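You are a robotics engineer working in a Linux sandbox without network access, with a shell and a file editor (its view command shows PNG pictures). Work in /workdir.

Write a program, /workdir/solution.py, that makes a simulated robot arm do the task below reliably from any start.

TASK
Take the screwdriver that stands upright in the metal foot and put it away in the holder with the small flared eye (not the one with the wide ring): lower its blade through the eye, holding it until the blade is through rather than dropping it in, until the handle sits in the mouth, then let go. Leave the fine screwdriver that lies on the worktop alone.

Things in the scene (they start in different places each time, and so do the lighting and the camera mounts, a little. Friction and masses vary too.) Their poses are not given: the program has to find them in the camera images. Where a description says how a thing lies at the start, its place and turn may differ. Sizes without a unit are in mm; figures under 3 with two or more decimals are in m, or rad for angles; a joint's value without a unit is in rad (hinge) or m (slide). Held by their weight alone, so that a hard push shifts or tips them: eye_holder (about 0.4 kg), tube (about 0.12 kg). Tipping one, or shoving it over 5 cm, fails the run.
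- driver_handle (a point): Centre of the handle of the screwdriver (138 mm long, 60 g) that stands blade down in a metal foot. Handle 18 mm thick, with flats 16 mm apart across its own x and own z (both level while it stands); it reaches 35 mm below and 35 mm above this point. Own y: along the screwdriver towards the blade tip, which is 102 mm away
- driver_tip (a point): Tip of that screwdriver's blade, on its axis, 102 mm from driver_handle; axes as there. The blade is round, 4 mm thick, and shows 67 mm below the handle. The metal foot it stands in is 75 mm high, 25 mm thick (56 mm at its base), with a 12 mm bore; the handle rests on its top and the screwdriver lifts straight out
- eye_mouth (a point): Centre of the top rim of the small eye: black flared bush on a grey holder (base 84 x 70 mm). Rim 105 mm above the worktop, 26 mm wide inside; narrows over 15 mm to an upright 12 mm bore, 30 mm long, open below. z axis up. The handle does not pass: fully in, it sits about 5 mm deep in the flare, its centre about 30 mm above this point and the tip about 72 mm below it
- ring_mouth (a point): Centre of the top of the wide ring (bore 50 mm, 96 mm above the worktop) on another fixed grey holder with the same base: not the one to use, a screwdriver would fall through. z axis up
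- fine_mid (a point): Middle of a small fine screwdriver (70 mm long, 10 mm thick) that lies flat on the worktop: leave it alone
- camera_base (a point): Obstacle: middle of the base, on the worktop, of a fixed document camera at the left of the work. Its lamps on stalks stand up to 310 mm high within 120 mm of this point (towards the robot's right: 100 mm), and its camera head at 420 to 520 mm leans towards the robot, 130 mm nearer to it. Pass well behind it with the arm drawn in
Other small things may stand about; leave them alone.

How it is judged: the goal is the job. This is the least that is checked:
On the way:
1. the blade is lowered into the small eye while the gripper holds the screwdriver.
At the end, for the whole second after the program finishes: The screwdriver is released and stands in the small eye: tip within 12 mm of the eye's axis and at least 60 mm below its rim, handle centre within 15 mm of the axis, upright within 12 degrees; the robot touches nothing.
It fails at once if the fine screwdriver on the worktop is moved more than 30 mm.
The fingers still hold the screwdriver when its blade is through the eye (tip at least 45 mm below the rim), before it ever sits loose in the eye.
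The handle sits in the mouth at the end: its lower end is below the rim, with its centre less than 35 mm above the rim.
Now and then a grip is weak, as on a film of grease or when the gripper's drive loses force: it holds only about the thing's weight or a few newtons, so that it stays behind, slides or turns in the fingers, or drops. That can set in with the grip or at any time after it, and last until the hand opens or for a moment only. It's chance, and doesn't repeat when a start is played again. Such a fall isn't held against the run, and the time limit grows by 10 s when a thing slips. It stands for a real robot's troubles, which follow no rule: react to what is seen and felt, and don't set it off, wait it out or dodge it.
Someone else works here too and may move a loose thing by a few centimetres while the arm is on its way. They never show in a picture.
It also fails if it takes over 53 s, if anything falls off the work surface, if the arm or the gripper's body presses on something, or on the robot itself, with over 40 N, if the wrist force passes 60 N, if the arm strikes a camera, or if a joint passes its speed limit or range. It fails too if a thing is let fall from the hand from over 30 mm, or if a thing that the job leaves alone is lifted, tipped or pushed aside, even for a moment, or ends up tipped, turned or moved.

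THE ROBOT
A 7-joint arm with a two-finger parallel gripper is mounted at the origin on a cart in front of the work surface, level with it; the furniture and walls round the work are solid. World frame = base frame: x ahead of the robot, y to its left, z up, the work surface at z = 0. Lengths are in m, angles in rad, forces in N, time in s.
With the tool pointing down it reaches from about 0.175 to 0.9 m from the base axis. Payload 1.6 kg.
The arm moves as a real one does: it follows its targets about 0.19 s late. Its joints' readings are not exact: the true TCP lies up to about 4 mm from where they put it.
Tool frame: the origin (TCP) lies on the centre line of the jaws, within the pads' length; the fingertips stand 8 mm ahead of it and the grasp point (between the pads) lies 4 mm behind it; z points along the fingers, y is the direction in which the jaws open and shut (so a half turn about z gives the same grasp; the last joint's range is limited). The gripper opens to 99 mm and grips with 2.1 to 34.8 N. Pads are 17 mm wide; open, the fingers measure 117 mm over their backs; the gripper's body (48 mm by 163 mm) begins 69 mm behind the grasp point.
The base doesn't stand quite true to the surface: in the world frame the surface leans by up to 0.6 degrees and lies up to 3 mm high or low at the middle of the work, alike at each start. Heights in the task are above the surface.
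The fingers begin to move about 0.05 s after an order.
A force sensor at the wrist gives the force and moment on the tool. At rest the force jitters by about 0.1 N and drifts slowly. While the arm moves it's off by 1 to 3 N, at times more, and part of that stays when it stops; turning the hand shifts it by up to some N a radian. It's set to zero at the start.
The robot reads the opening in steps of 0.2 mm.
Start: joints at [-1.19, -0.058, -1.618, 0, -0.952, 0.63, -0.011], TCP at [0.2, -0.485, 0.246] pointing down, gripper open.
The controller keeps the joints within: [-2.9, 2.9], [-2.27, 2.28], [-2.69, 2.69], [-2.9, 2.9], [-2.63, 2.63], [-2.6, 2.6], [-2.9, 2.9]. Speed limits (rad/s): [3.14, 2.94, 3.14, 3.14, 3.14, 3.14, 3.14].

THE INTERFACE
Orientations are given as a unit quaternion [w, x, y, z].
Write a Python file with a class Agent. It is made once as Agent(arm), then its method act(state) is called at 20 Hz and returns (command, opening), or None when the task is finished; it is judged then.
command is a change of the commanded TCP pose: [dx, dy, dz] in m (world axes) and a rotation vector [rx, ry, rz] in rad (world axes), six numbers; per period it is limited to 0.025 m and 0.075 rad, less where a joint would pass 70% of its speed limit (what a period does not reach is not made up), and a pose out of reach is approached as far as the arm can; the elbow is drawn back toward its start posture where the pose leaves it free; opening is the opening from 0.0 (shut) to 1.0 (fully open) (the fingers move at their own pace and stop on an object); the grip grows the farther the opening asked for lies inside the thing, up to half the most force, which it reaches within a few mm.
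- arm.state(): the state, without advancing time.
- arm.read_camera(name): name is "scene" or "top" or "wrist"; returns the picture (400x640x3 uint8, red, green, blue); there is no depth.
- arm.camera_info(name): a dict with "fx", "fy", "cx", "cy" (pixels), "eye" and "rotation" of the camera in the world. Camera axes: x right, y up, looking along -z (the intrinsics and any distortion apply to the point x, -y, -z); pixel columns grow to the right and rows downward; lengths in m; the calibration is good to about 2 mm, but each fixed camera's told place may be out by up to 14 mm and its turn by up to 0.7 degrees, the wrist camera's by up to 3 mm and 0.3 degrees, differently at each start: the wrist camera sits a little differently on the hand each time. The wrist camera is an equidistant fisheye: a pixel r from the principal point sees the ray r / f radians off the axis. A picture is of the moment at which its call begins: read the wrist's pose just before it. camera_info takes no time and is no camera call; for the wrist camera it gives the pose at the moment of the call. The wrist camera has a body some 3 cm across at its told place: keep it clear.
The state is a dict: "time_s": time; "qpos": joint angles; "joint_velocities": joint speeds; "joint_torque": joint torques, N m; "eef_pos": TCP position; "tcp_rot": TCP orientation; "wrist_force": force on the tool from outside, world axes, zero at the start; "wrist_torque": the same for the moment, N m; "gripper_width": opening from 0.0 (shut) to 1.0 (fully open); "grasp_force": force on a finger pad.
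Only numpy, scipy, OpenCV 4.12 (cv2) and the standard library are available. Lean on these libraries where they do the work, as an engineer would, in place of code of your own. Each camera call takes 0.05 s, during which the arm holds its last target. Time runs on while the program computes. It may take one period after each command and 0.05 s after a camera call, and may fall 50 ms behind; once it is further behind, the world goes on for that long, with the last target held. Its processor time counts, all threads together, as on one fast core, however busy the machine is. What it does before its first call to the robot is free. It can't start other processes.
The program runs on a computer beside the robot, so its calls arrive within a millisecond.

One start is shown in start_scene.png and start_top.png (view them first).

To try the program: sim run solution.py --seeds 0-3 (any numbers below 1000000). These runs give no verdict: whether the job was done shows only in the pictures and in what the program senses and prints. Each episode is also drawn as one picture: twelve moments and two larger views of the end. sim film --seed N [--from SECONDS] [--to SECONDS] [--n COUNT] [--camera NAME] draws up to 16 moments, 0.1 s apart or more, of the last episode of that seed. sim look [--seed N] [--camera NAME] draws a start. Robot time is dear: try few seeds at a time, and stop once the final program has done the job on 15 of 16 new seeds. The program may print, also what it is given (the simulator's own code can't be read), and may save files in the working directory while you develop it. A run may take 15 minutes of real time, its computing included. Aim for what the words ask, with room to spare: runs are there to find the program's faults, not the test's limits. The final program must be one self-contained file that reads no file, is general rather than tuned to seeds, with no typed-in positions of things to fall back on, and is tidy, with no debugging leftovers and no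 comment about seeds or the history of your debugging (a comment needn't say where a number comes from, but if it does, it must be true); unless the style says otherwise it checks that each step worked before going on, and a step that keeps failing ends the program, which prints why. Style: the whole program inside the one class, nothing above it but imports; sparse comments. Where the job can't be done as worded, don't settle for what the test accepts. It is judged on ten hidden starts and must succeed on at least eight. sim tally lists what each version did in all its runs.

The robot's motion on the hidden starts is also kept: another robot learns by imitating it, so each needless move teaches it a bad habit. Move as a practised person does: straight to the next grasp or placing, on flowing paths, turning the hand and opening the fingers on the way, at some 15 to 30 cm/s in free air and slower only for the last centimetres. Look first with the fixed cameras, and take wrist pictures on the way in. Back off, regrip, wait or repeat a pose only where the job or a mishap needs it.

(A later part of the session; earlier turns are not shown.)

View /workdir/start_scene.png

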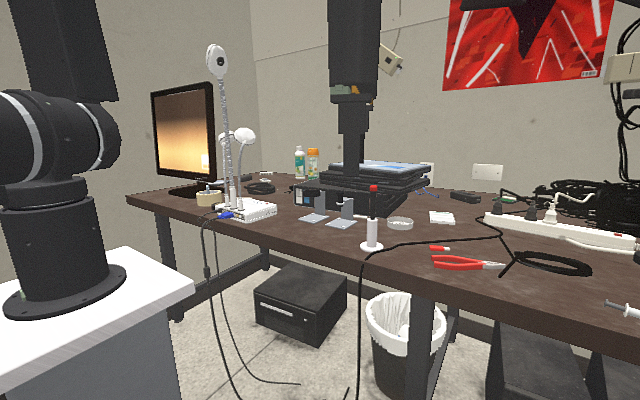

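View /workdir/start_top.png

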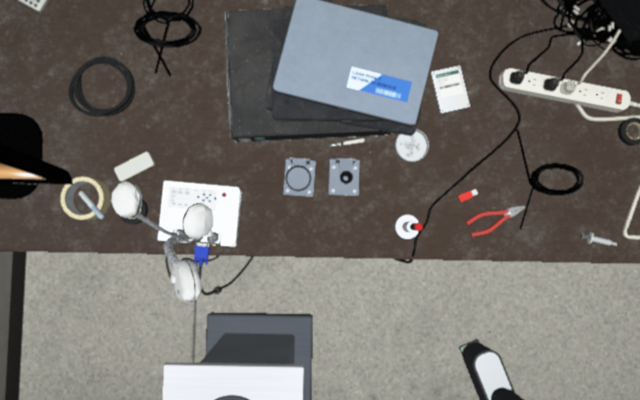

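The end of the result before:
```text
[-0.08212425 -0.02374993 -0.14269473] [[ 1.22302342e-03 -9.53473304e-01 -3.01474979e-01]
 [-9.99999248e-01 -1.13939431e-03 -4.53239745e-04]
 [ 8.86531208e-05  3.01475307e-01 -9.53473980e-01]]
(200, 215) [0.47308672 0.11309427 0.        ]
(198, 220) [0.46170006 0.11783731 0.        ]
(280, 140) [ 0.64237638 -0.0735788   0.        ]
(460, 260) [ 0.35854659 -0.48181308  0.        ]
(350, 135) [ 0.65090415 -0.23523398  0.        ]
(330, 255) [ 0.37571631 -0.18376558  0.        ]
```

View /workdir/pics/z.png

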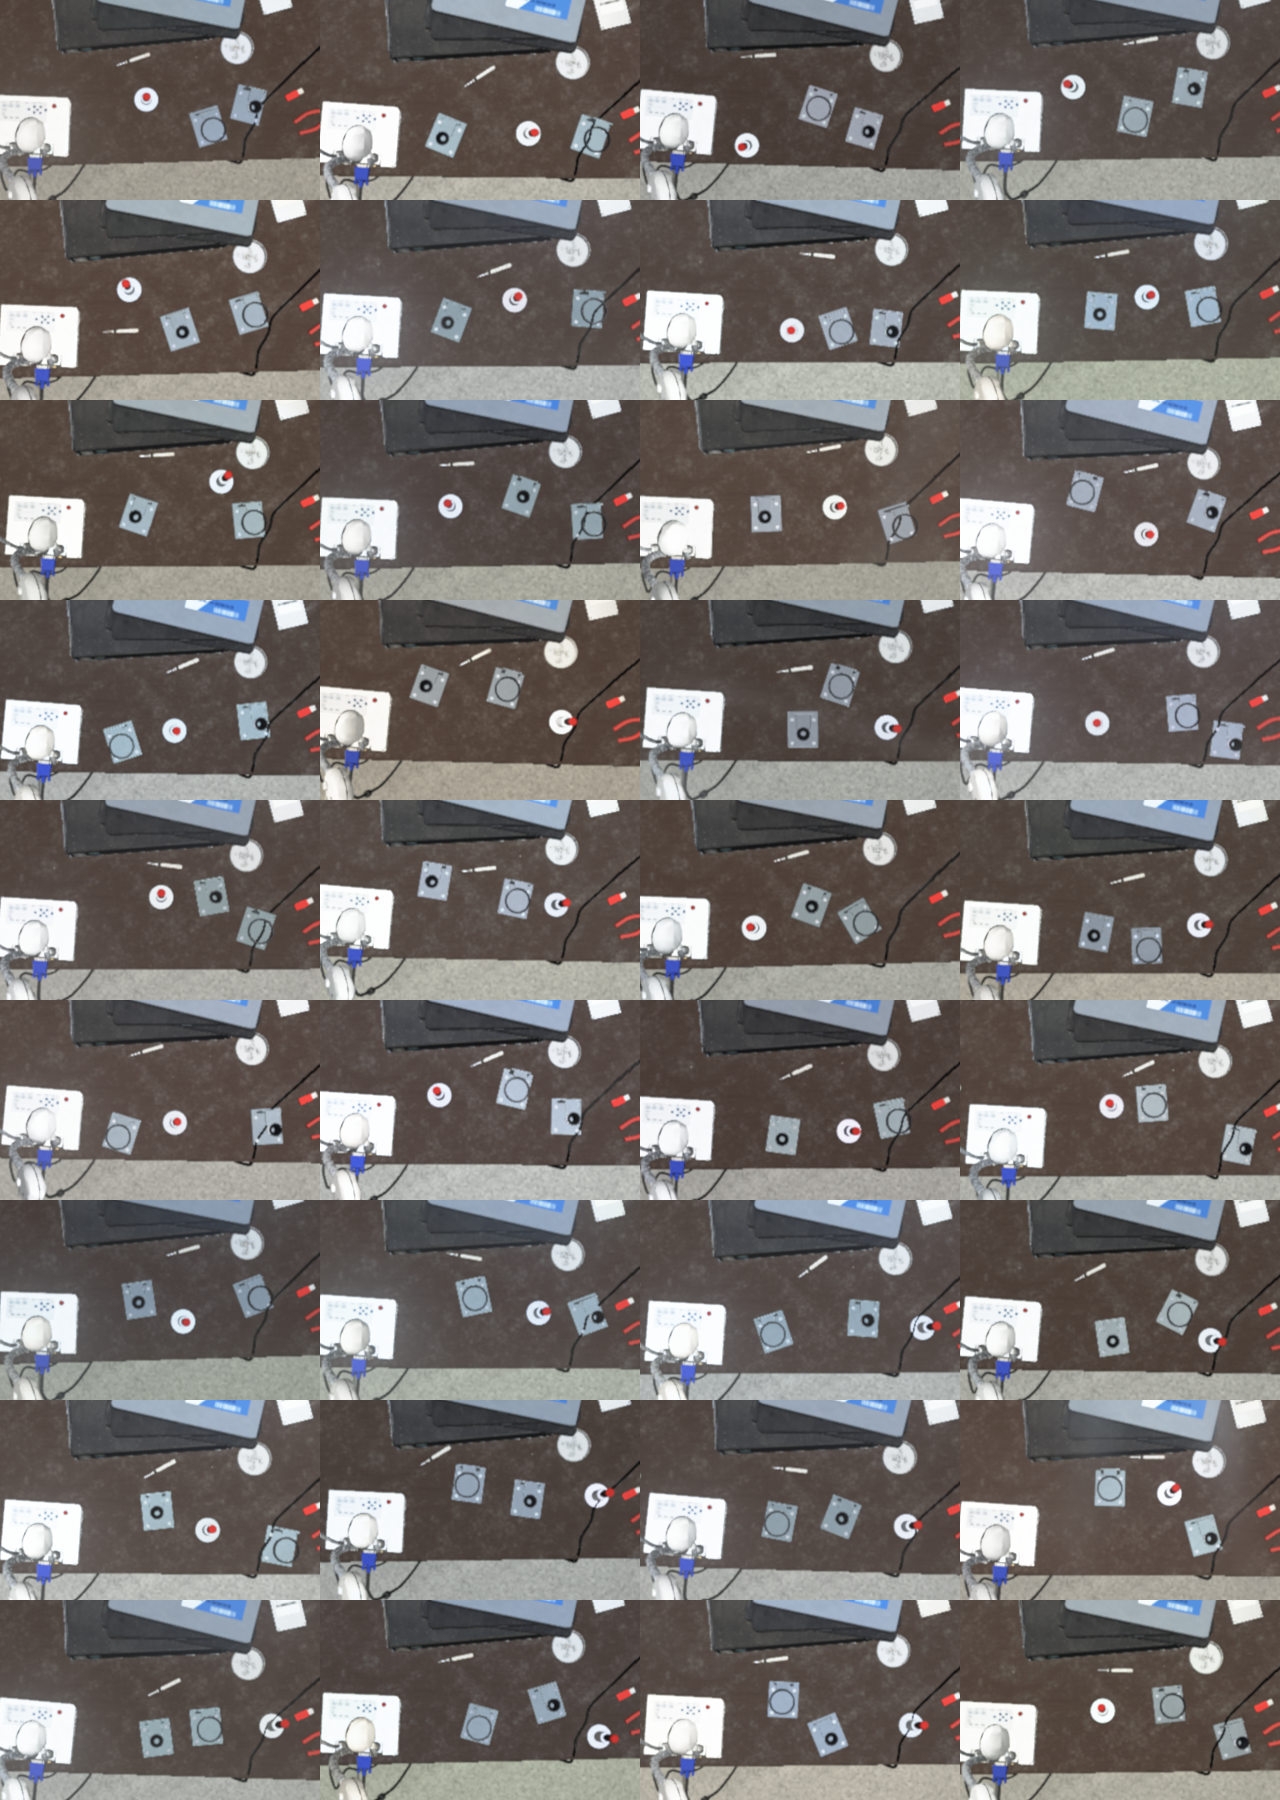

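```bash
cd /workdir; cat > det.py <<'E'
import numpy as np, cv2
from scipy.spatial.transform import Rotation as R
def project(v,p):
    c=(np.asarray(p)-v['eye'])@v['R']
    x,y,z=c[...,0],-c[...,1],-c[...,2]
    if v['fish']:
        r=np.hypot(x,y)+1e-12; k=np.arctan2(r,z)/r
    else: k=1/z
    return np.stack([v['cx']+v['fx']*x*k,v['cy']+v['fy']*y*k],-1)
def sample(v,p):
    return cv2.remap(v['img'],project(v,p).astype(np.float32),None,cv2.INTER_LINEAR).astype(np.float32)
def grid(c,half,res):
    a=np.arange(-round(half/res),round(half/res)+1)*res
    x,y=np.meshgrid(a,a,indexing='ij')
    return np.stack([x,y,0*x],-1)+c
def ring(img,r0,r1,res):
    r=np.linalg.norm(grid(0,r1,res),axis=-1)
    k=((r>=r0)&(r<=r1)).astype(np.float32)
    return cv2.filter2D(img.astype(np.float32),-1,k/k.sum())
def red(i): return np.clip((i[...,0]-i[...,1:].max(-1))/(i[...,0]+40)*2,0,1)
def survey(v):
    res=.003
    g=grid([.55,-.2,0],.4,res)
    fl=sample(v,g+[0,0,.004]); lo=fl.min(-1)/255
    cap=ring(red(sample(v,g+[0,0,.142])),0,.007,res)
    s1=cap*(ring(lo,.016,.026,res)-ring(lo,.032,.04,res))
    hi=sample(v,g+[0,0,.1]).max(-1)/255
    s2=np.clip(ring(hi,.018,.024,res)-ring(hi,.007,.014,res),0,1)
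    s2*=np.clip(1-ring(hi,.007,.014,res)/.35,0,1)*ring((lo>.3)&(lo<.8),.02,.036,res)
    out=[]
    for s in (s1,s2):
        i=np.unravel_index(s.argmax(),s.shape); p=g[i]
        out.append((p[:2],s[i],s[np.linalg.norm(g-p,axis=-1)>.03].max()))
    return out
if __name__=='__main__':
    import time
    for n in range(2,46):
        v=dict(fx=606.67,fy=606.67,cx=324.3,cy=188.1,eye=np.array([.495,-.165,1.4]),R=R.from_quat([-.703,-.013,.015,.711],scalar_first=True).as_matrix(),fish=0,img=cv2.imread(f'tops/{n}.png')[...,::-1].copy())
        t=time.time();o=survey(v);print(n,*['%s %.2f %.2f'%(a.round(3),b,c) for a,b,c in o],round(time.time()-t,3))
E
python3 det.py
```

```text
2 [ 0.469 -0.452] 0.58 0.06 [ 0.232 -0.509] 0.14 0.09 0.047
3 [ 0.532 -0.146] 0.59 0.07 [ 0.208 -0.5  ] 0.14 0.07 0.042
4 [ 0.517 -0.398] 0.55 0.05 [ 0.175 -0.497] 0.16 0.11 0.043
5 [ 0.499 -0.23 ] 0.51 0.05 [ 0.211 -0.494] 0.18 0.06 0.045
6 [ 0.58  -0.257] 0.50 0.04 [ 0.205 -0.473] 0.06 0.03 0.05
7 [ 0.526 -0.05 ] 0.54 0.07 [ 0.208 -0.482] 0.16 0.06 0.043
8 [ 0.475 -0.308] 0.50 0.05 [ 0.202 -0.497] 0.16 0.13 0.044
9 [ 0.589 -0.137] 0.54 0.06 [ 0.202 -0.5  ] 0.16 0.06 0.04
10 [ 0.55  -0.152] 0.52 0.06 [ 0.229 -0.485] 0.09 0.07 0.039
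11 [ 0.472 -0.293] 0.52 0.07 [ 0.463 -0.098] 0.11 0.09 0.042
12 [ 0.445 -0.059] 0.59 0.06 [ 0.205 -0.479] 0.16 0.10 0.042
13 [ 0.577 -0.071] 0.50 0.04 [ 0.211 -0.506] 0.09 0.07 0.042
14 [ 0.574 -0.11 ] 0.54 0.07 [ 0.187 -0.509] 0.15 0.11 0.042
15 [ 0.547 -0.26 ] 0.51 0.04 [ 0.199 -0.506] 0.05 0.04 0.041
16 [ 0.478 -0.161] 0.57 0.05 [ 0.211 -0.497] 0.17 0.04 0.04
17 [ 0.553 -0.245] 0.50 0.04 [ 0.514 -0.137] 0.07 0.07 0.04
18 [ 0.592 -0.323] 0.49 0.07 [ 0.217 -0.509] 0.15 0.10 0.041
19 [ 0.535 -0.113] 0.55 0.04 [ 0.22  -0.497] 0.17 0.12 0.041
20 [ 0.529 -0.263] 0.58 0.06 [ 0.508 -0.104] 0.12 0.12 0.041
21 [ 0.469 -0.242] 0.54 0.05 [ 0.184 -0.476] 0.17 0.04 0.041
22 [ 0.478 -0.212] 0.49 0.05 [ 0.187 -0.497] 0.17 0.04 0.04
23 [ 0.496 -0.371] 0.59 0.09 [ 0.574 -0.065] 0.13 0.09 0.04
24 [ 0.481 -0.38 ] 0.51 0.06 [ 0.202 -0.506] 0.17 0.10 0.038
25 [ 0.496 -0.131] 0.48 0.04 [ 0.202 -0.473] 0.04 0.03 0.04
26 [ 0.556 -0.182] 0.58 0.06 [ 0.205 -0.491] 0.09 0.06 0.039
27 [ 0.535 -0.359] 0.50 0.05 [ 0.223 -0.473] 0.15 0.08 0.042
28 [ 0.487 -0.077] 0.58 0.08 [ 0.208 -0.485] 0.15 0.13 0.04
29 [ 0.487 -0.365] 0.51 0.06 [ 0.178 -0.494] 0.16 0.11 0.043
30 [ 0.496 -0.215] 0.56 0.06 [ 0.211 -0.491] 0.16 0.06 0.046
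31 [ 0.562 -0.089] 0.53 0.06 [ 0.205 -0.482] 0.17 0.03 0.054
32 [ 0.475 -0.293] 0.57 0.06 [ 0.193 -0.482] 0.17 0.12 0.054
33 [ 0.535 -0.158] 0.57 0.07 [ 0.172 -0.503] 0.16 0.08 0.053
34 [ 0.496 -0.233] 0.50 0.03 [ 0.538 -0.134] 0.09 0.05 0.052
35 [ 0.517 -0.317] 0.45 0.02 [ 0.787 -0.599] 0.07 0.06 0.051
36 [ 0.481 -0.464] 0.42 0.05 [ 0.184 -0.509] 0.11 0.05 0.054
37 [ 0.451 -0.389] 0.55 0.06 [ 0.178 -0.494] 0.15 0.11 0.053
38 [ 0.478 -0.287] 0.46 0.04 [ 0.517 -0.173] 0.07 0.06 0.053
39 [ 0.553 -0.452] 0.56 0.05 [ 0.217 -0.506] 0.17 0.08 0.053
40 [ 0.487 -0.425] 0.50 0.04 [ 0.178 -0.503] 0.12 0.11 0.052
41 [ 0.565 -0.296] 0.51 0.07 [ 0.457 -0.374] 0.03 0.02 0.05
42 [ 0.487 -0.437] 0.46 0.03 [ 0.175 -0.476] 0.05 0.05 0.049
43 [ 0.46  -0.455] 0.56 0.05 [ 0.211 -0.503] 0.17 0.08 0.054
44 [ 0.487 -0.437] 0.52 0.06 [ 0.196 -0.506] 0.15 0.10 0.053
45 [ 0.526 -0.14 ] 0.58 0.07 [ 0.184 -0.491] 0.09 0.08 0.052
```

```bash
cd /workdir; python3 - <<'E'
import re
s=open('det.py').read()
a=s.index("    hi=sample");b=s.index("    out=[]")
s=s[:a]+'''    hi=sample(v,g+[0,0,.1]).max(-1)
    grey=(fl[...,2]>fl[...,0]*.97)&(lo>.25)&(lo<.85)
    s2=np.clip(1-ring(hi,.007,.013,res)/(ring(hi,.019,.025,res)+1),0,1)
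    s2*=np.clip(ring(grey,.018,.036,res)-ring(grey,.058,.07,res),0,1)
'''+s[b:]
open('det.py','w').write(s)
E
python3 det.py
```

```text
2 [ 0.469 -0.452] 0.58 0.06 [ 0.556 -0.203] 0.67 0.14 0.067
3 [ 0.532 -0.146] 0.59 0.07 [ 0.511 -0.272] 0.64 0.16 0.061
4 [ 0.517 -0.398] 0.55 0.05 [ 0.52  -0.113] 0.69 0.11 0.061
5 [ 0.499 -0.23 ] 0.51 0.05 [ 0.523 -0.338] 0.57 0.09 0.06
6 [ 0.58  -0.257] 0.50 0.04 [ 0.472 -0.368] 0.50 0.11 0.061
7 [ 0.526 -0.05 ] 0.54 0.07 [ 0.544 -0.389] 0.47 0.13 0.061
8 [ 0.475 -0.308] 0.50 0.05 [ 0.478 -0.101] 0.68 0.15 0.059
9 [ 0.589 -0.137] 0.54 0.06 [ 0.487 -0.425] 0.50 0.12 0.051
10 [ 0.55  -0.152] 0.52 0.06 [ 0.526 -0.383] 0.49 0.11 0.045
11 [ 0.472 -0.293] 0.52 0.07 [ 0.463 -0.098] 0.68 0.14 0.046
12 [ 0.445 -0.059] 0.59 0.06 [ 0.475 -0.326] 0.61 0.11 0.045
13 [ 0.577 -0.071] 0.50 0.04 [ 0.565 -0.338] 0.55 0.13 0.046
14 [ 0.574 -0.11 ] 0.54 0.07 [ 0.475 -0.227] 0.68 0.12 0.046
15 [ 0.547 -0.26 ] 0.51 0.04 [ 0.496 -0.11 ] 0.56 0.14 0.046
16 [ 0.478 -0.161] 0.57 0.05 [ 0.472 -0.377] 0.51 0.13 0.046
17 [ 0.553 -0.245] 0.50 0.04 [ 0.514 -0.137] 0.65 0.11 0.046
18 [ 0.592 -0.323] 0.49 0.07 [ 0.508 -0.128] 0.68 0.15 0.046
19 [ 0.535 -0.113] 0.55 0.04 [ 0.55  -0.272] 0.64 0.14 0.047
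20 [ 0.529 -0.263] 0.58 0.06 [ 0.508 -0.104] 0.68 0.17 0.046
21 [ 0.469 -0.242] 0.54 0.05 [ 0.514 -0.377] 0.56 0.12 0.046
22 [ 0.478 -0.212] 0.49 0.05 [ 0.49  -0.395] 0.53 0.11 0.045
23 [ 0.496 -0.371] 0.59 0.09 [ 0.574 -0.065] 0.64 0.20 0.046
24 [ 0.481 -0.38 ] 0.51 0.06 [ 0.472 -0.185] 0.62 0.08 0.046
25 [ 0.496 -0.131] 0.48 0.04 [ 0.445 -0.425] 0.35 0.11 0.047
26 [ 0.556 -0.182] 0.58 0.06 [ 0.547 -0.299] 0.55 0.12 0.046
27 [ 0.535 -0.359] 0.50 0.05 [ 0.583 -0.077] 0.64 0.20 0.046
28 [ 0.487 -0.077] 0.58 0.08 [ 0.529 -0.206] 0.66 0.12 0.044
29 [ 0.487 -0.365] 0.51 0.06 [ 0.469 -0.125] 0.65 0.15 0.046
30 [ 0.496 -0.215] 0.56 0.06 [ 0.478 -0.425] 0.49 0.19 0.044
31 [ 0.562 -0.089] 0.53 0.06 [ 0.502 -0.38 ] 0.50 0.10 0.045
32 [ 0.475 -0.293] 0.57 0.06 [ 0.46 -0.14] 0.68 0.15 0.045
33 [ 0.535 -0.158] 0.57 0.07 [ 0.436 -0.446] 0.55 0.11 0.046
34 [ 0.496 -0.233] 0.50 0.03 [ 0.538 -0.134] 0.61 0.11 0.045
35 [ 0.517 -0.317] 0.45 0.02 [ 0.505 -0.431] 0.46 0.12 0.045
36 [ 0.481 -0.464] 0.42 0.05 [ 0.499 -0.326] 0.58 0.12 0.045
37 [ 0.451 -0.389] 0.55 0.06 [ 0.454 -0.164] 0.67 0.11 0.045
38 [ 0.478 -0.287] 0.46 0.04 [ 0.517 -0.173] 0.65 0.14 0.045
39 [ 0.553 -0.452] 0.56 0.05 [ 0.541 -0.287] 0.61 0.10 0.045
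40 [ 0.487 -0.425] 0.50 0.04 [ 0.502 -0.269] 0.62 0.11 0.045
41 [ 0.565 -0.296] 0.51 0.07 [ 0.457 -0.374] 0.54 0.12 0.045
42 [ 0.487 -0.437] 0.46 0.03 [ 0.457 -0.173] 0.60 0.12 0.046
43 [ 0.46  -0.455] 0.56 0.05 [ 0.532 -0.338] 0.58 0.13 0.046
44 [ 0.487 -0.437] 0.52 0.06 [ 0.46  -0.245] 0.67 0.10 0.046
45 [ 0.526 -0.14 ] 0.58 0.07 [ 0.448 -0.44 ] 0.51 0.11 0.046
```

```bash
cd /workdir; (sed '/^if __name__/,$d' det.py; cat <<'E'
import pickle,time
Q=lambda a:R.from_quat(a,scalar_first=True)
class Agent:
    def __init__(s,arm): s.arm=arm; s.g=s.run(); s.log=[]; s.fr=[]; s.op=1
    def view(s,n):
        st=s.arm.state(); v=dict(s.arm.camera_info(n)); v['img']=s.arm.read_camera(n); v['R']=Q(v['rotation']).as_matrix(); v['fish']=n=='wrist'; v['st']=st; v['name']=n
        s.fr.append(v); return v
    def act(s,st):
        s.st=st
        r=next(s.g,None)
        if r is None: pickle.dump((s.log,s.fr),open('d/r%d.pkl'%time.time_ns(),'wb'))
        else: s.log.append((s.arm.state(),s.p.copy()))
        return r
    def go(s,p,T,look=1):
        p0=s.p.copy();n=int(T/.1) if look else int(T/.05)
        for i in range(1,n+1):
            u=i/n;u=u*u*(3-2*u); q=p0+(p-p0)*u; d=q-s.p; s.p=q
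            yield np.r_[d,0,0,0],s.op
            if look: s.view('wrist')
    def run(s):
        s.p=s.st['eef_pos'].copy()
        (f,_,_),(e,_,_)=survey(s.view('top')); s.view('scene'); print(f,e)
        s.op=.6
        yield from s.go(np.r_[f,.21],2.8)
        yield from s.go(s.p,.4)
        for z in (.18,):
            g=grid(np.r_[f,.14],.04,.0005); m=red(sample(s.fr[-1],g))>.6; f=g[m].mean(0)[:2]; print(f)
        yield from s.go(np.r_[f,.16],.8)
        yield from s.go(np.r_[f,.11],.8)
        yield from s.go(s.p,.3)
        s.op=0
        yield from s.go(s.p,.8)
        yield from s.go(np.r_[f,.24],1.2)
        yield from s.go(np.r_[e,.24],2.2,0)
        yield from s.go(s.p,.6)
        s.view('top');s.view('scene')
        yield from s.go(np.r_[e,.215],.6)
        yield from s.go(s.p,.4)
E
) > probe2.py; sim run probe2.py --seeds 2-3; ls d
```

```text
seed 2: ran (11.9 s)
  peaks (forces smoothed over 0.04 s; joint_speed as a share of its limit): {'wrist_N': 3.9, 'joint_speed': 0.09}
  printed:
    [ 0.472 -0.464] [ 0.565 -0.212]
    [ 0.46351287 -0.45857754]
seed 3: ran (11.9 s)
  peaks (forces smoothed over 0.04 s; joint_speed as a share of its limit): {'wrist_N': 3.63, 'joint_speed': 0.17}; upsets: ['eye_holder was moved 25 mm at 1.4 s']
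  printed:
    [ 0.532 -0.164] [ 0.508 -0.293]
    [ 0.53234033 -0.14533475]
seed 2 drawn, picture: /workdir/pics/film_4_2.png
seed 3 drawn, picture: /workdir/pics/film_4_3.png
2 run
p1799217447162043086.pkl
p1799217447253833734.pkl
r1799217721495112211.pkl
r1799217735659347286.pkl
```

```bash
cd /workdir; python3 -c "
import cv2,numpy as np,pickle,glob
np.set_printoptions(precision=4,suppress=True,linewidth=200)
l,fr=pickle.load(open(sorted(glob.glob('d/r*'))[1],'rb'))
w=[v for v in fr if v['fish']];print(len(w))
cv2.imwrite('pics/z.png',cv2.vconcat([cv2.hconcat([w[i]['img'][...,::-1] for i in r]) for r in [(18,31),(39,50),(58,70),(76,len(w)-1)]]))
for s,p in l: print('%.2f'%s['time_s'],p,s['eef_pos'],s['wrist_force'].round(1),'%.1f %.1f'%(s['grasp_force'],s['gripper_width']*99),s['joint_velocities'][:3].round(2))
"
```

View /workdir/pics/z.png

View /workdir/pics/film_4_3.png

```text
82
0.10 [ 0.2014 -0.4847  0.2459] [ 0.2003 -0.4848  0.246 ] [ 0.  -0.  -0.1] 0.0 98.9 [-0. -0. -0.]
0.20 [ 0.2046 -0.4845  0.2455] [ 0.2003 -0.4848  0.246 ] [-0.1 -0.1 -0.1] 0.0 93.1 [ 0. -0. -0.]
0.30 [ 0.2097 -0.4841  0.2448] [ 0.2009 -0.4847  0.2461] [-0.4 -0.  -0.2] 0.0 70.1 [0.03 0.01 0.01]
0.40 [ 0.2165 -0.4836  0.2439] [ 0.2033 -0.4847  0.2461] [-0.6 -0.  -0.4] 0.0 60.8 [0.06 0.03 0.02]
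0.50 [ 0.2249 -0.4829  0.2428] [ 0.2077 -0.4846  0.2457] [-0.3 -0.4  0. ] 0.0 59.5 [0.1  0.05 0.03]
0.60 [ 0.2346 -0.4822  0.2415] [ 0.2138 -0.4842  0.2448] [-0.8  0.1 -0.1] 0.0 59.5 [0.13 0.06 0.04]
0.70 [ 0.2457 -0.4813  0.24  ] [ 0.2214 -0.4836  0.2437] [0.4 0.2 0.3] 0.0 59.3 [0.15 0.08 0.05]
0.80 [ 0.2578 -0.4804  0.2384] [ 0.2305 -0.4829  0.2425] [-0.6 -0.2  1.1] 0.0 59.3 [0.18 0.1  0.07]
0.90 [ 0.2708 -0.4794  0.2367] [ 0.2409 -0.4822  0.2411] [ 0.2 -0.9  0.3] 0.0 59.3 [0.19 0.11 0.08]
1.00 [ 0.2845 -0.4784  0.2349] [ 0.2524 -0.4813  0.2396] [-0.3  0.3  0.8] 0.0 59.3 [0.21 0.13 0.09]
1.10 [ 0.2989 -0.4773  0.233 ] [ 0.2649 -0.4804  0.238 ] [-0.3 -0.4  0.4] 0.0 59.3 [0.22 0.15 0.11]
1.20 [ 0.3136 -0.4761  0.231 ] [ 0.2782 -0.4794  0.2362] [-1.2 -0.4 -0.1] 0.0 59.3 [0.23 0.16 0.12]
1.30 [ 0.3286 -0.475   0.229 ] [ 0.2921 -0.4784  0.2343] [-0.2 -1.4 -0.4] 0.0 59.3 [0.23 0.18 0.13]
1.40 [ 0.3437 -0.4738  0.227 ] [ 0.3066 -0.4773  0.2324] [ 0.4 -1.2 -1.3] 0.0 59.3 [0.23 0.19 0.15]
1.50 [ 0.3587 -0.4727  0.225 ] [ 0.3214 -0.4761  0.2304] [ 0.2 -0.8 -0.8] 0.0 59.3 [0.23 0.2  0.16]
1.60 [ 0.3735 -0.4715  0.2231] [ 0.3364 -0.475   0.2285] [-0.1  0.7 -0.4] 0.0 59.3 [0.23 0.21 0.17]
1.70 [ 0.3878 -0.4705  0.2212] [ 0.3513 -0.4739  0.2265] [-0.1 -0.6 -0.7] 0.0 59.3 [0.22 0.21 0.18]
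1.80 [ 0.4016 -0.4694  0.2193] [ 0.3661 -0.4727  0.2245] [-0.6 -0.  -0.3] 0.0 59.3 [0.21 0.22 0.19]
1.90 [ 0.4146 -0.4684  0.2176] [ 0.3806 -0.4716  0.2226] [-0.8 -0.5  1.4] 0.0 59.3 [0.2  0.22 0.19]
2.00 [ 0.4267 -0.4675  0.216 ] [ 0.3946 -0.4705  0.2207] [-1.4  0.7 -0.3] 0.0 59.3 [0.19 0.21 0.19]
2.10 [ 0.4377 -0.4666  0.2145] [ 0.4079 -0.4695  0.2189] [ 0.1  0.  -0.6] 0.0 59.3 [0.17 0.2  0.19]
2.20 [ 0.4475 -0.4659  0.2132] [ 0.4204 -0.4685  0.2173] [-0.4  0.7 -0.6] 0.0 59.3 [0.15 0.19 0.18]
2.30 [ 0.4559 -0.4652  0.2121] [ 0.4319 -0.4677  0.2157] [ 0.6 -0.2  0. ] 0.0 59.3 [0.14 0.18 0.17]
2.40 [ 0.4627 -0.4647  0.2112] [ 0.4422 -0.4668  0.2143] [-0.9  0.2  0.2] 0.0 59.3 [0.12 0.16 0.16]
2.50 [ 0.4677 -0.4643  0.2106] [ 0.4512 -0.4661  0.2131] [-0.1 -0.3 -0.2] 0.0 59.3 [0.1  0.14 0.14]
2.60 [ 0.4709 -0.4641  0.2101] [ 0.4588 -0.4655  0.2121] [ 0.1 -0.1  0.2] 0.0 59.3 [0.08 0.11 0.11]
2.70 [ 0.472 -0.464  0.21 ] [ 0.4646 -0.465   0.2113] [-0.2 -0.4  0. ] 0.0 59.3 [0.06 0.08 0.08]
2.80 [ 0.472 -0.464  0.21 ] [ 0.4687 -0.4647  0.2108] [-0.2 -0.1 -0.6] 0.0 59.3 [0.03 0.05 0.05]
2.90 [ 0.472 -0.464  0.21 ] [ 0.4708 -0.4645  0.2106] [-0.3  0.2 -0.4] 0.0 59.3 [0.02 0.02 0.02]
3.00 [ 0.472 -0.464  0.21 ] [ 0.4715 -0.4644  0.2106] [ 0.  -0.2 -0.1] 0.0 59.3 [0.01 0.01 0.01]
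3.10 [ 0.472 -0.464  0.21 ] [ 0.4718 -0.4645  0.2108] [-0.1 -0.2 -0.2] 0.0 59.3 [ 0. -0.  0.]
3.20 [ 0.4716 -0.4638  0.2079] [ 0.4719 -0.4645  0.2108] [-0.1 -0.3 -0. ] 0.0 59.3 [0.   0.01 0.  ]
3.30 [ 0.4707 -0.4632  0.2022] [ 0.472  -0.4644  0.2107] [ 0.  -0.3 -0. ] 0.0 59.3 [-0.  0.  0.]
3.40 [ 0.4693 -0.4623  0.1942] [ 0.4722 -0.4646  0.2097] [ 0.2 -0.3  0.5] 0.0 59.3 [-0.    0.   -0.05]
3.50 [ 0.4678 -0.4613  0.185 ] [ 0.4716 -0.4641  0.2053] [-0.  -0.1  0.7] 0.0 59.3 [ 0.    0.   -0.12]
3.60 [ 0.4662 -0.4603  0.1758] [ 0.4704 -0.4629  0.1981] [-0.1 -0.3  0.7] 0.0 59.3 [-0.    0.   -0.15]
3.70 [ 0.4648 -0.4594  0.1678] [ 0.4689 -0.4616  0.1894] [ 0.2 -0.7  0.6] 0.0 59.3 [-0.01  0.01 -0.16]
3.80 [ 0.4639 -0.4588  0.1621] [ 0.4673 -0.4606  0.1804] [0.1 0.5 1.1] 0.0 59.3 [-0.01  0.01 -0.15]
3.90 [ 0.4635 -0.4586  0.16  ] [ 0.4657 -0.4598  0.1722] [-0.2  0.3  0.5] 0.0 59.3 [-0.01  0.01 -0.13]
4.00 [ 0.4635 -0.4586  0.1579] [ 0.4644 -0.4592  0.1658] [ 0.5  0.6 -0.2] 0.0 59.3 [-0.01  0.01 -0.09]
4.10 [ 0.4635 -0.4586  0.1522] [ 0.4638 -0.459   0.1621] [ 0.2 -0.3  0. ] 0.0 59.3 [-0.    0.01 -0.04]
4.20 [ 0.4635 -0.4586  0.1442] [ 0.464  -0.4592  0.1597] [-0.3  0.1  0.7] 0.0 59.3 [-0.    0.01 -0.04]
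4.30 [ 0.4635 -0.4586  0.135 ] [ 0.4641 -0.4594  0.1556] [0.5 0.1 0.4] 0.0 59.3 [-0.    0.04 -0.06]
4.40 [ 0.4635 -0.4586  0.1258] [ 0.464  -0.4593  0.1485] [-0.6 -0.1  0.2] 0.0 59.3 [ 0.    0.06 -0.09]
4.50 [ 0.4635 -0.4586  0.1178] [ 0.4637 -0.459   0.1396] [-1.1  0.9  1.4] 0.0 59.3 [ 0.    0.07 -0.09]
4.60 [ 0.4635 -0.4586  0.1121] [ 0.4635 -0.4589  0.1304] [ 0.2 -0.1  0.5] 0.0 59.3 [-0.    0.08 -0.09]
4.70 [ 0.4635 -0.4586  0.11  ] [ 0.4634 -0.4588  0.122 ] [ 0.  -0.6  0.8] 0.0 59.3 [ 0.    0.07 -0.07]
4.80 [ 0.4635 -0.4586  0.11  ] [ 0.4633 -0.4587  0.1156] [ 0.4  0.2 -0.4] 0.0 59.3 [-0.    0.05 -0.05]
4.90 [ 0.4635 -0.4586  0.11  ] [ 0.4634 -0.4587  0.112 ] [ 0.  -0.3 -0.1] 0.0 59.3 [-0.    0.02 -0.02]
5.00 [ 0.4635 -0.4586  0.11  ] [ 0.4636 -0.4589  0.111 ] [-0.1 -0.2 -0.4] 0.0 59.3 [0. 0. 0.]
5.10 [ 0.4635 -0.4586  0.11  ] [ 0.4638 -0.4592  0.111 ] [ 0.2 -0.2 -0.1] 0.0 53.5 [-0. -0. -0.]
5.20 [ 0.4635 -0.4586  0.11  ] [ 0.4638 -0.4592  0.111 ] [ 0.1 -0.  -0.1] 0.0 30.3 [-0. -0.  0.]
5.30 [ 0.4635 -0.4586  0.11  ] [ 0.4638 -0.4592  0.1109] [ 0.  -0.1  0.4] 17.4 22.4 [ 0. -0. -0.]
5.40 [ 0.4635 -0.4586  0.11  ] [ 0.4638 -0.4592  0.1109] [-0.1 -0.   0.7] 17.4 22.3 [ 0. -0.  0.]
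5.50 [ 0.4635 -0.4586  0.11  ] [ 0.4638 -0.4592  0.1109] [-0.3 -0.1  1.6] 17.4 22.3 [-0. -0. -0.]
5.60 [ 0.4635 -0.4586  0.11  ] [ 0.4638 -0.4592  0.1108] [-0.3  0.1  2.3] 17.4 22.3 [-0. -0.  0.]
5.70 [ 0.4635 -0.4586  0.11  ] [ 0.4638 -0.4592  0.1108] [-0.4  0.   3.2] 17.4 22.3 [-0. -0.  0.]
5.80 [ 0.4635 -0.4586  0.113 ] [ 0.4638 -0.4592  0.1108] [-0.5  0.   3.8] 17.4 22.3 [ 0. -0. -0.]
5.90 [ 0.4635 -0.4586  0.1213] [ 0.4638 -0.4592  0.1108] [-0.3 -0.1  4. ] 17.4 22.3 [-0.  0. -0.]
6.00 [ 0.4635 -0.4586  0.1337] [ 0.4631 -0.4585  0.1114] [-0.1 -0.3 -1.1] 17.4 22.4 [ 0.   -0.02  0.03]
6.10 [ 0.4635 -0.4586  0.1491] [ 0.4626 -0.4579  0.1165] [-0.4  0.  -1.7] 17.4 22.4 [-0.   -0.07  0.09]
6.20 [ 0.4635 -0.4586  0.1662] [ 0.4631 -0.4585  0.1278] [ 0.5  0.3 -1.6] 17.4 22.4 [ 0.   -0.12  0.13]
6.30 [ 0.4635 -0.4586  0.1838] [ 0.4637 -0.4591  0.1428] [ 1.  -0.4 -1.2] 17.4 22.4 [-0.   -0.13  0.16]
6.40 [ 0.4635 -0.4586  0.2009] [ 0.4639 -0.4593  0.1594] [-0.5 -0.7 -1.5] 17.4 22.4 [ 0.   -0.12  0.19]
6.50 [ 0.4635 -0.4586  0.2163] [ 0.464  -0.4594  0.1766] [ 0.4 -0.7 -0.5] 17.4 22.4 [ 0.   -0.11  0.21]
6.60 [ 0.4635 -0.4586  0.2287] [ 0.4641 -0.4595  0.1935] [-0.3 -1.5 -1.2] 17.4 22.4 [ 0.   -0.09  0.21]
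6.70 [ 0.4635 -0.4586  0.237 ] [ 0.4641 -0.4595  0.2092] [ 0.7  0.5 -1.6] 17.4 22.4 [ 0.   -0.07  0.19]
6.80 [ 0.4635 -0.4586  0.24  ] [ 0.4641 -0.4595  0.2225] [ 1.6  0.6 -0.6] 17.4 22.4 [-0.   -0.05  0.16]
6.90 [ 0.4637 -0.4582  0.24  ] [ 0.464  -0.4594  0.2323] [-0.1 -0.3  0.1] 17.4 22.4 [-0.   -0.03  0.1 ]
6.95 [ 0.4641 -0.4571  0.24  ] [ 0.464  -0.4594  0.2355] [ 0.2 -0.1 -0. ] 17.4 22.4 [-0.   -0.02  0.08]
7.00 [ 0.4649 -0.4553  0.24  ] [ 0.4639 -0.4593  0.2375] [ 0.5 -0.3 -0.2] 17.4 22.4 [ 0.   -0.01  0.05]
7.05 [ 0.4659 -0.4528  0.24  ] [ 0.4637 -0.4591  0.2386] [ 0.  -0.  -0.3] 17.4 22.4 [-0.   -0.01  0.02]
7.10 [ 0.4671 -0.4497  0.24  ] [ 0.4636 -0.4587  0.239 ] [-0.2 -0.3 -0.6] 17.4 22.4 [ 0.01 -0.02 -0.  ]
7.15 [ 0.4687 -0.4461  0.24  ] [ 0.4638 -0.4578  0.2394] [ 0.4 -0.4 -0.2] 17.4 22.4 [ 0.04 -0.03 -0.01]
7.20 [ 0.4704 -0.4418  0.24  ] [ 0.4645 -0.4563  0.2396] [-0.  -0.6 -0.4] 17.4 22.4 [ 0.06 -0.04 -0.03]
7.25 [ 0.4724 -0.4371  0.24  ] [ 0.4653 -0.4539  0.2398] [-0.5 -0.7 -0.1] 17.4 22.4 [ 0.08 -0.05 -0.06]
7.30 [ 0.4745 -0.4318  0.24  ] [ 0.4665 -0.451   0.2398] [ 0.3 -0.6  0. ] 17.4 22.4 [ 0.1  -0.07 -0.07]
7.35 [ 0.4769 -0.4262  0.24  ] [ 0.468  -0.4475  0.2399] [-0.9 -0.1 -0.7] 17.4 22.4 [ 0.12 -0.08 -0.09]
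7.40 [ 0.4794 -0.42    0.24  ] [ 0.4698 -0.4434  0.2401] [-0.3 -0.3 -0.8] 17.4 22.4 [ 0.14 -0.08 -0.09]
7.45 [ 0.482  -0.4136  0.24  ] [ 0.4717 -0.4389  0.2402] [ 0.1 -0.9 -0.4] 17.4 22.4 [ 0.15 -0.1  -0.1 ]
7.50 [ 0.4849 -0.4067  0.24  ] [ 0.4738 -0.4339  0.2403] [ 0.5 -0.3 -0.8] 17.4 22.4 [ 0.17 -0.1  -0.1 ]
7.55 [ 0.4878 -0.3996  0.24  ] [ 0.4762 -0.4284  0.2404] [ 0.5 -0.5 -0.2] 17.4 22.4 [ 0.18 -0.11 -0.11]
7.60 [ 0.4909 -0.3921  0.24  ] [ 0.4786 -0.4225  0.2405] [ 0.5 -0.8  0.2] 17.4 22.4 [ 0.19 -0.11 -0.12]
7.65 [ 0.494  -0.3845  0.24  ] [ 0.4813 -0.4163  0.2406] [-0.1 -0.9 -0.2] 17.4 22.4 [ 0.21 -0.11 -0.12]
7.70 [ 0.4973 -0.3766  0.24  ] [ 0.484  -0.4096  0.2406] [-0.  -0.  -0.9] 17.4 22.4 [ 0.22 -0.11 -0.12]
7.75 [ 0.5006 -0.3685  0.24  ] [ 0.4869 -0.4027  0.2406] [ 0.  -0.4 -1.6] 17.4 22.4 [ 0.23 -0.11 -0.12]
7.80 [ 0.5039 -0.3604  0.24  ] [ 0.4899 -0.3955  0.2406] [-0.7 -0.4  0.2] 17.4 22.4 [ 0.24 -0.11 -0.13]
7.85 [ 0.5074 -0.3521  0.24  ] [ 0.493  -0.388   0.2406] [-1.4 -1.7 -0.8] 17.4 22.4 [ 0.25 -0.11 -0.12]
7.90 [ 0.5108 -0.3437  0.24  ] [ 0.4962 -0.3803  0.2406] [-1.5 -1.5 -0.2] 17.4 22.4 [ 0.26 -0.11 -0.12]
7.95 [ 0.5143 -0.3353  0.24  ] [ 0.4995 -0.3724  0.2406] [-1.  -0.7 -0.8] 17.4 22.4 [ 0.27 -0.11 -0.11]
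8.00 [ 0.5177 -0.3269  0.24  ] [ 0.5028 -0.3644  0.2406] [-0.2 -0.1  0.5] 17.4 22.4 [ 0.27 -0.1  -0.11]
8.05 [ 0.5212 -0.3185  0.24  ] [ 0.5062 -0.3562  0.2406] [-0.1  0.3  0.3] 17.4 22.4 [ 0.28 -0.1  -0.11]
8.10 [ 0.5246 -0.3102  0.24  ] [ 0.5096 -0.3479  0.2406] [ 1.1 -0.5  1.3] 17.4 22.4 [ 0.29 -0.09 -0.1 ]
8.15 [ 0.5279 -0.302   0.24  ] [ 0.513  -0.3396  0.2406] [ 0.2 -1.3  0.1] 17.4 22.4 [ 0.28 -0.09 -0.1 ]
8.20 [ 0.5313 -0.294   0.24  ] [ 0.5165 -0.3313  0.2406] [ 0.1 -0.8 -0.1] 17.4 22.4 [ 0.29 -0.08 -0.08]
8.25 [ 0.5345 -0.2861  0.24  ] [ 0.5199 -0.323   0.2406] [ 0.3  0.2 -0.6] 17.4 22.4 [ 0.29 -0.07 -0.08]
8.30 [ 0.5377 -0.2784  0.24  ] [ 0.5233 -0.3148  0.2406] [-0.3  0.4 -0.4] 17.4 22.4 [ 0.29 -0.07 -0.07]
8.35 [ 0.5407 -0.271   0.24  ] [ 0.5267 -0.3066  0.2406] [-0.   0.3 -0.5] 17.4 22.4 [ 0.29 -0.06 -0.06]
8.40 [ 0.5437 -0.2639  0.24  ] [ 0.53   -0.2986  0.2405] [ 0.8 -0.1 -0.7] 17.4 22.4 [ 0.28 -0.05 -0.06]
8.45 [ 0.5465 -0.257   0.24  ] [ 0.5332 -0.2907  0.2405] [ 1.2 -1.5 -1. ] 17.4 22.4 [ 0.27 -0.05 -0.05]
8.50 [ 0.5491 -0.2505  0.24  ] [ 0.5364 -0.283   0.2405] [ 0.4 -1.3 -0.9] 17.4 22.4 [ 0.27 -0.04 -0.04]
8.55 [ 0.5517 -0.2444  0.24  ] [ 0.5394 -0.2755  0.2405] [ 1.   0.4 -1. ] 17.4 22.4 [ 0.26 -0.03 -0.03]
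8.60 [ 0.554  -0.2387  0.24  ] [ 0.5424 -0.2683  0.2405] [ 0.9 -0.2 -1.6] 17.4 22.4 [ 0.25 -0.03 -0.03]
8.65 [ 0.5562 -0.2335  0.24  ] [ 0.5452 -0.2614  0.2405] [ 0.3 -0.5 -0.6] 17.4 22.4 [ 0.24 -0.02 -0.02]
8.70 [ 0.5581 -0.2287  0.24  ] [ 0.5479 -0.2548  0.2404] [ 0.6 -0.2 -0.9] 17.4 22.4 [ 0.23 -0.02 -0.02]
8.75 [ 0.5599 -0.2245  0.24  ] [ 0.5505 -0.2486  0.2404] [ 1.1 -0.1 -1.5] 17.4 22.4 [ 0.22 -0.01 -0.01]
8.80 [ 0.5614 -0.2208  0.24  ] [ 0.5528 -0.2427  0.2404] [ 0.3 -0.3  0.2] 17.4 22.4 [ 0.2  -0.01 -0.01]
8.85 [ 0.5626 -0.2177  0.24  ] [ 0.555  -0.2373  0.2404] [-0.5 -0.3 -0.1] 17.4 22.4 [ 0.18 -0.   -0.01]
8.90 [ 0.5636 -0.2153  0.24  ] [ 0.5571 -0.2324  0.2404] [ 0.2  0.3 -0.2] 17.4 22.4 [ 0.16 -0.   -0.  ]
8.95 [ 0.5644 -0.2135  0.24  ] [ 0.5589 -0.228   0.2404] [-0.7 -0.1 -0.9] 17.4 22.4 [ 0.15 -0.   -0.  ]
9.00 [ 0.5648 -0.2124  0.24  ] [ 0.5604 -0.2241  0.2404] [-1.   0.  -0.3] 17.4 22.4 [ 0.13  0.   -0.  ]
9.05 [ 0.565 -0.212  0.24 ] [ 0.5617 -0.2208  0.2404] [-0.  -0.4 -0.2] 17.4 22.4 [ 0.11 -0.    0.  ]
9.10 [ 0.565 -0.212  0.24 ] [ 0.5628 -0.2181  0.2404] [-0.1 -0.2 -0.5] 17.4 22.4 [0.09 0.   0.  ]
9.20 [ 0.565 -0.212  0.24 ] [ 0.5641 -0.2146  0.2404] [ 0.4  0.1 -1.2] 17.4 22.4 [0.04 0.   0.  ]
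9.30 [ 0.565 -0.212  0.24 ] [ 0.5646 -0.2133  0.2404] [ 0.2 -0.3 -0.7] 17.4 22.4 [ 0.01 -0.   -0.  ]
9.40 [ 0.565 -0.212  0.24 ] [ 0.5648 -0.2129  0.2404] [-0.  -0.1 -0.4] 17.4 22.4 [ 0. -0.  0.]
9.50 [ 0.565 -0.212  0.24 ] [ 0.5648 -0.2128  0.2404] [-0.  -0.3 -0.6] 17.4 22.4 [ 0.  0. -0.]
9.70 [ 0.565  -0.212   0.2374] [ 0.5649 -0.2125  0.2404] [ 0.  -0.3 -0.4] 17.4 22.4 [ 0.  0. -0.]
9.80 [ 0.565  -0.212   0.2312] [ 0.5649 -0.2125  0.2404] [-0.  -0.4 -0.4] 17.4 22.4 [ 0.  0. -0.]
9.90 [ 0.565  -0.212   0.2238] [ 0.5654 -0.2126  0.2393] [-0.  -0.5 -0.1] 17.4 22.4 [ 0.    0.01 -0.04]
10.00 [ 0.565  -0.212   0.2176] [ 0.5654 -0.2126  0.2346] [-0.6  0.1  0.7] 17.4 22.4 [ 0.    0.02 -0.09]
10.10 [ 0.565 -0.212  0.215] [ 0.565  -0.2124  0.2276] [ 0.4 -0.6 -0.6] 17.4 22.4 [ 0.    0.03 -0.1 ]
10.20 [ 0.565 -0.212  0.215] [ 0.5647 -0.2123  0.2209] [-0.4 -0.7 -0.6] 17.4 22.4 [-0.    0.03 -0.07]
10.30 [ 0.565 -0.212  0.215] [ 0.5646 -0.2122  0.2169] [ 0.4 -0.4 -1.1] 17.4 22.4 [ 0.    0.01 -0.04]
10.40 [ 0.565 -0.212  0.215] [ 0.5649 -0.2123  0.2158] [-0.2 -0.1 -0.6] 17.4 22.4 [ 0.    0.   -0.01]
10.50 [ 0.565 -0.212  0.215] [ 0.5652 -0.2125  0.2157] [-0.1 -0.1 -0.5] 17.4 22.4 [ 0. -0. -0.]
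```

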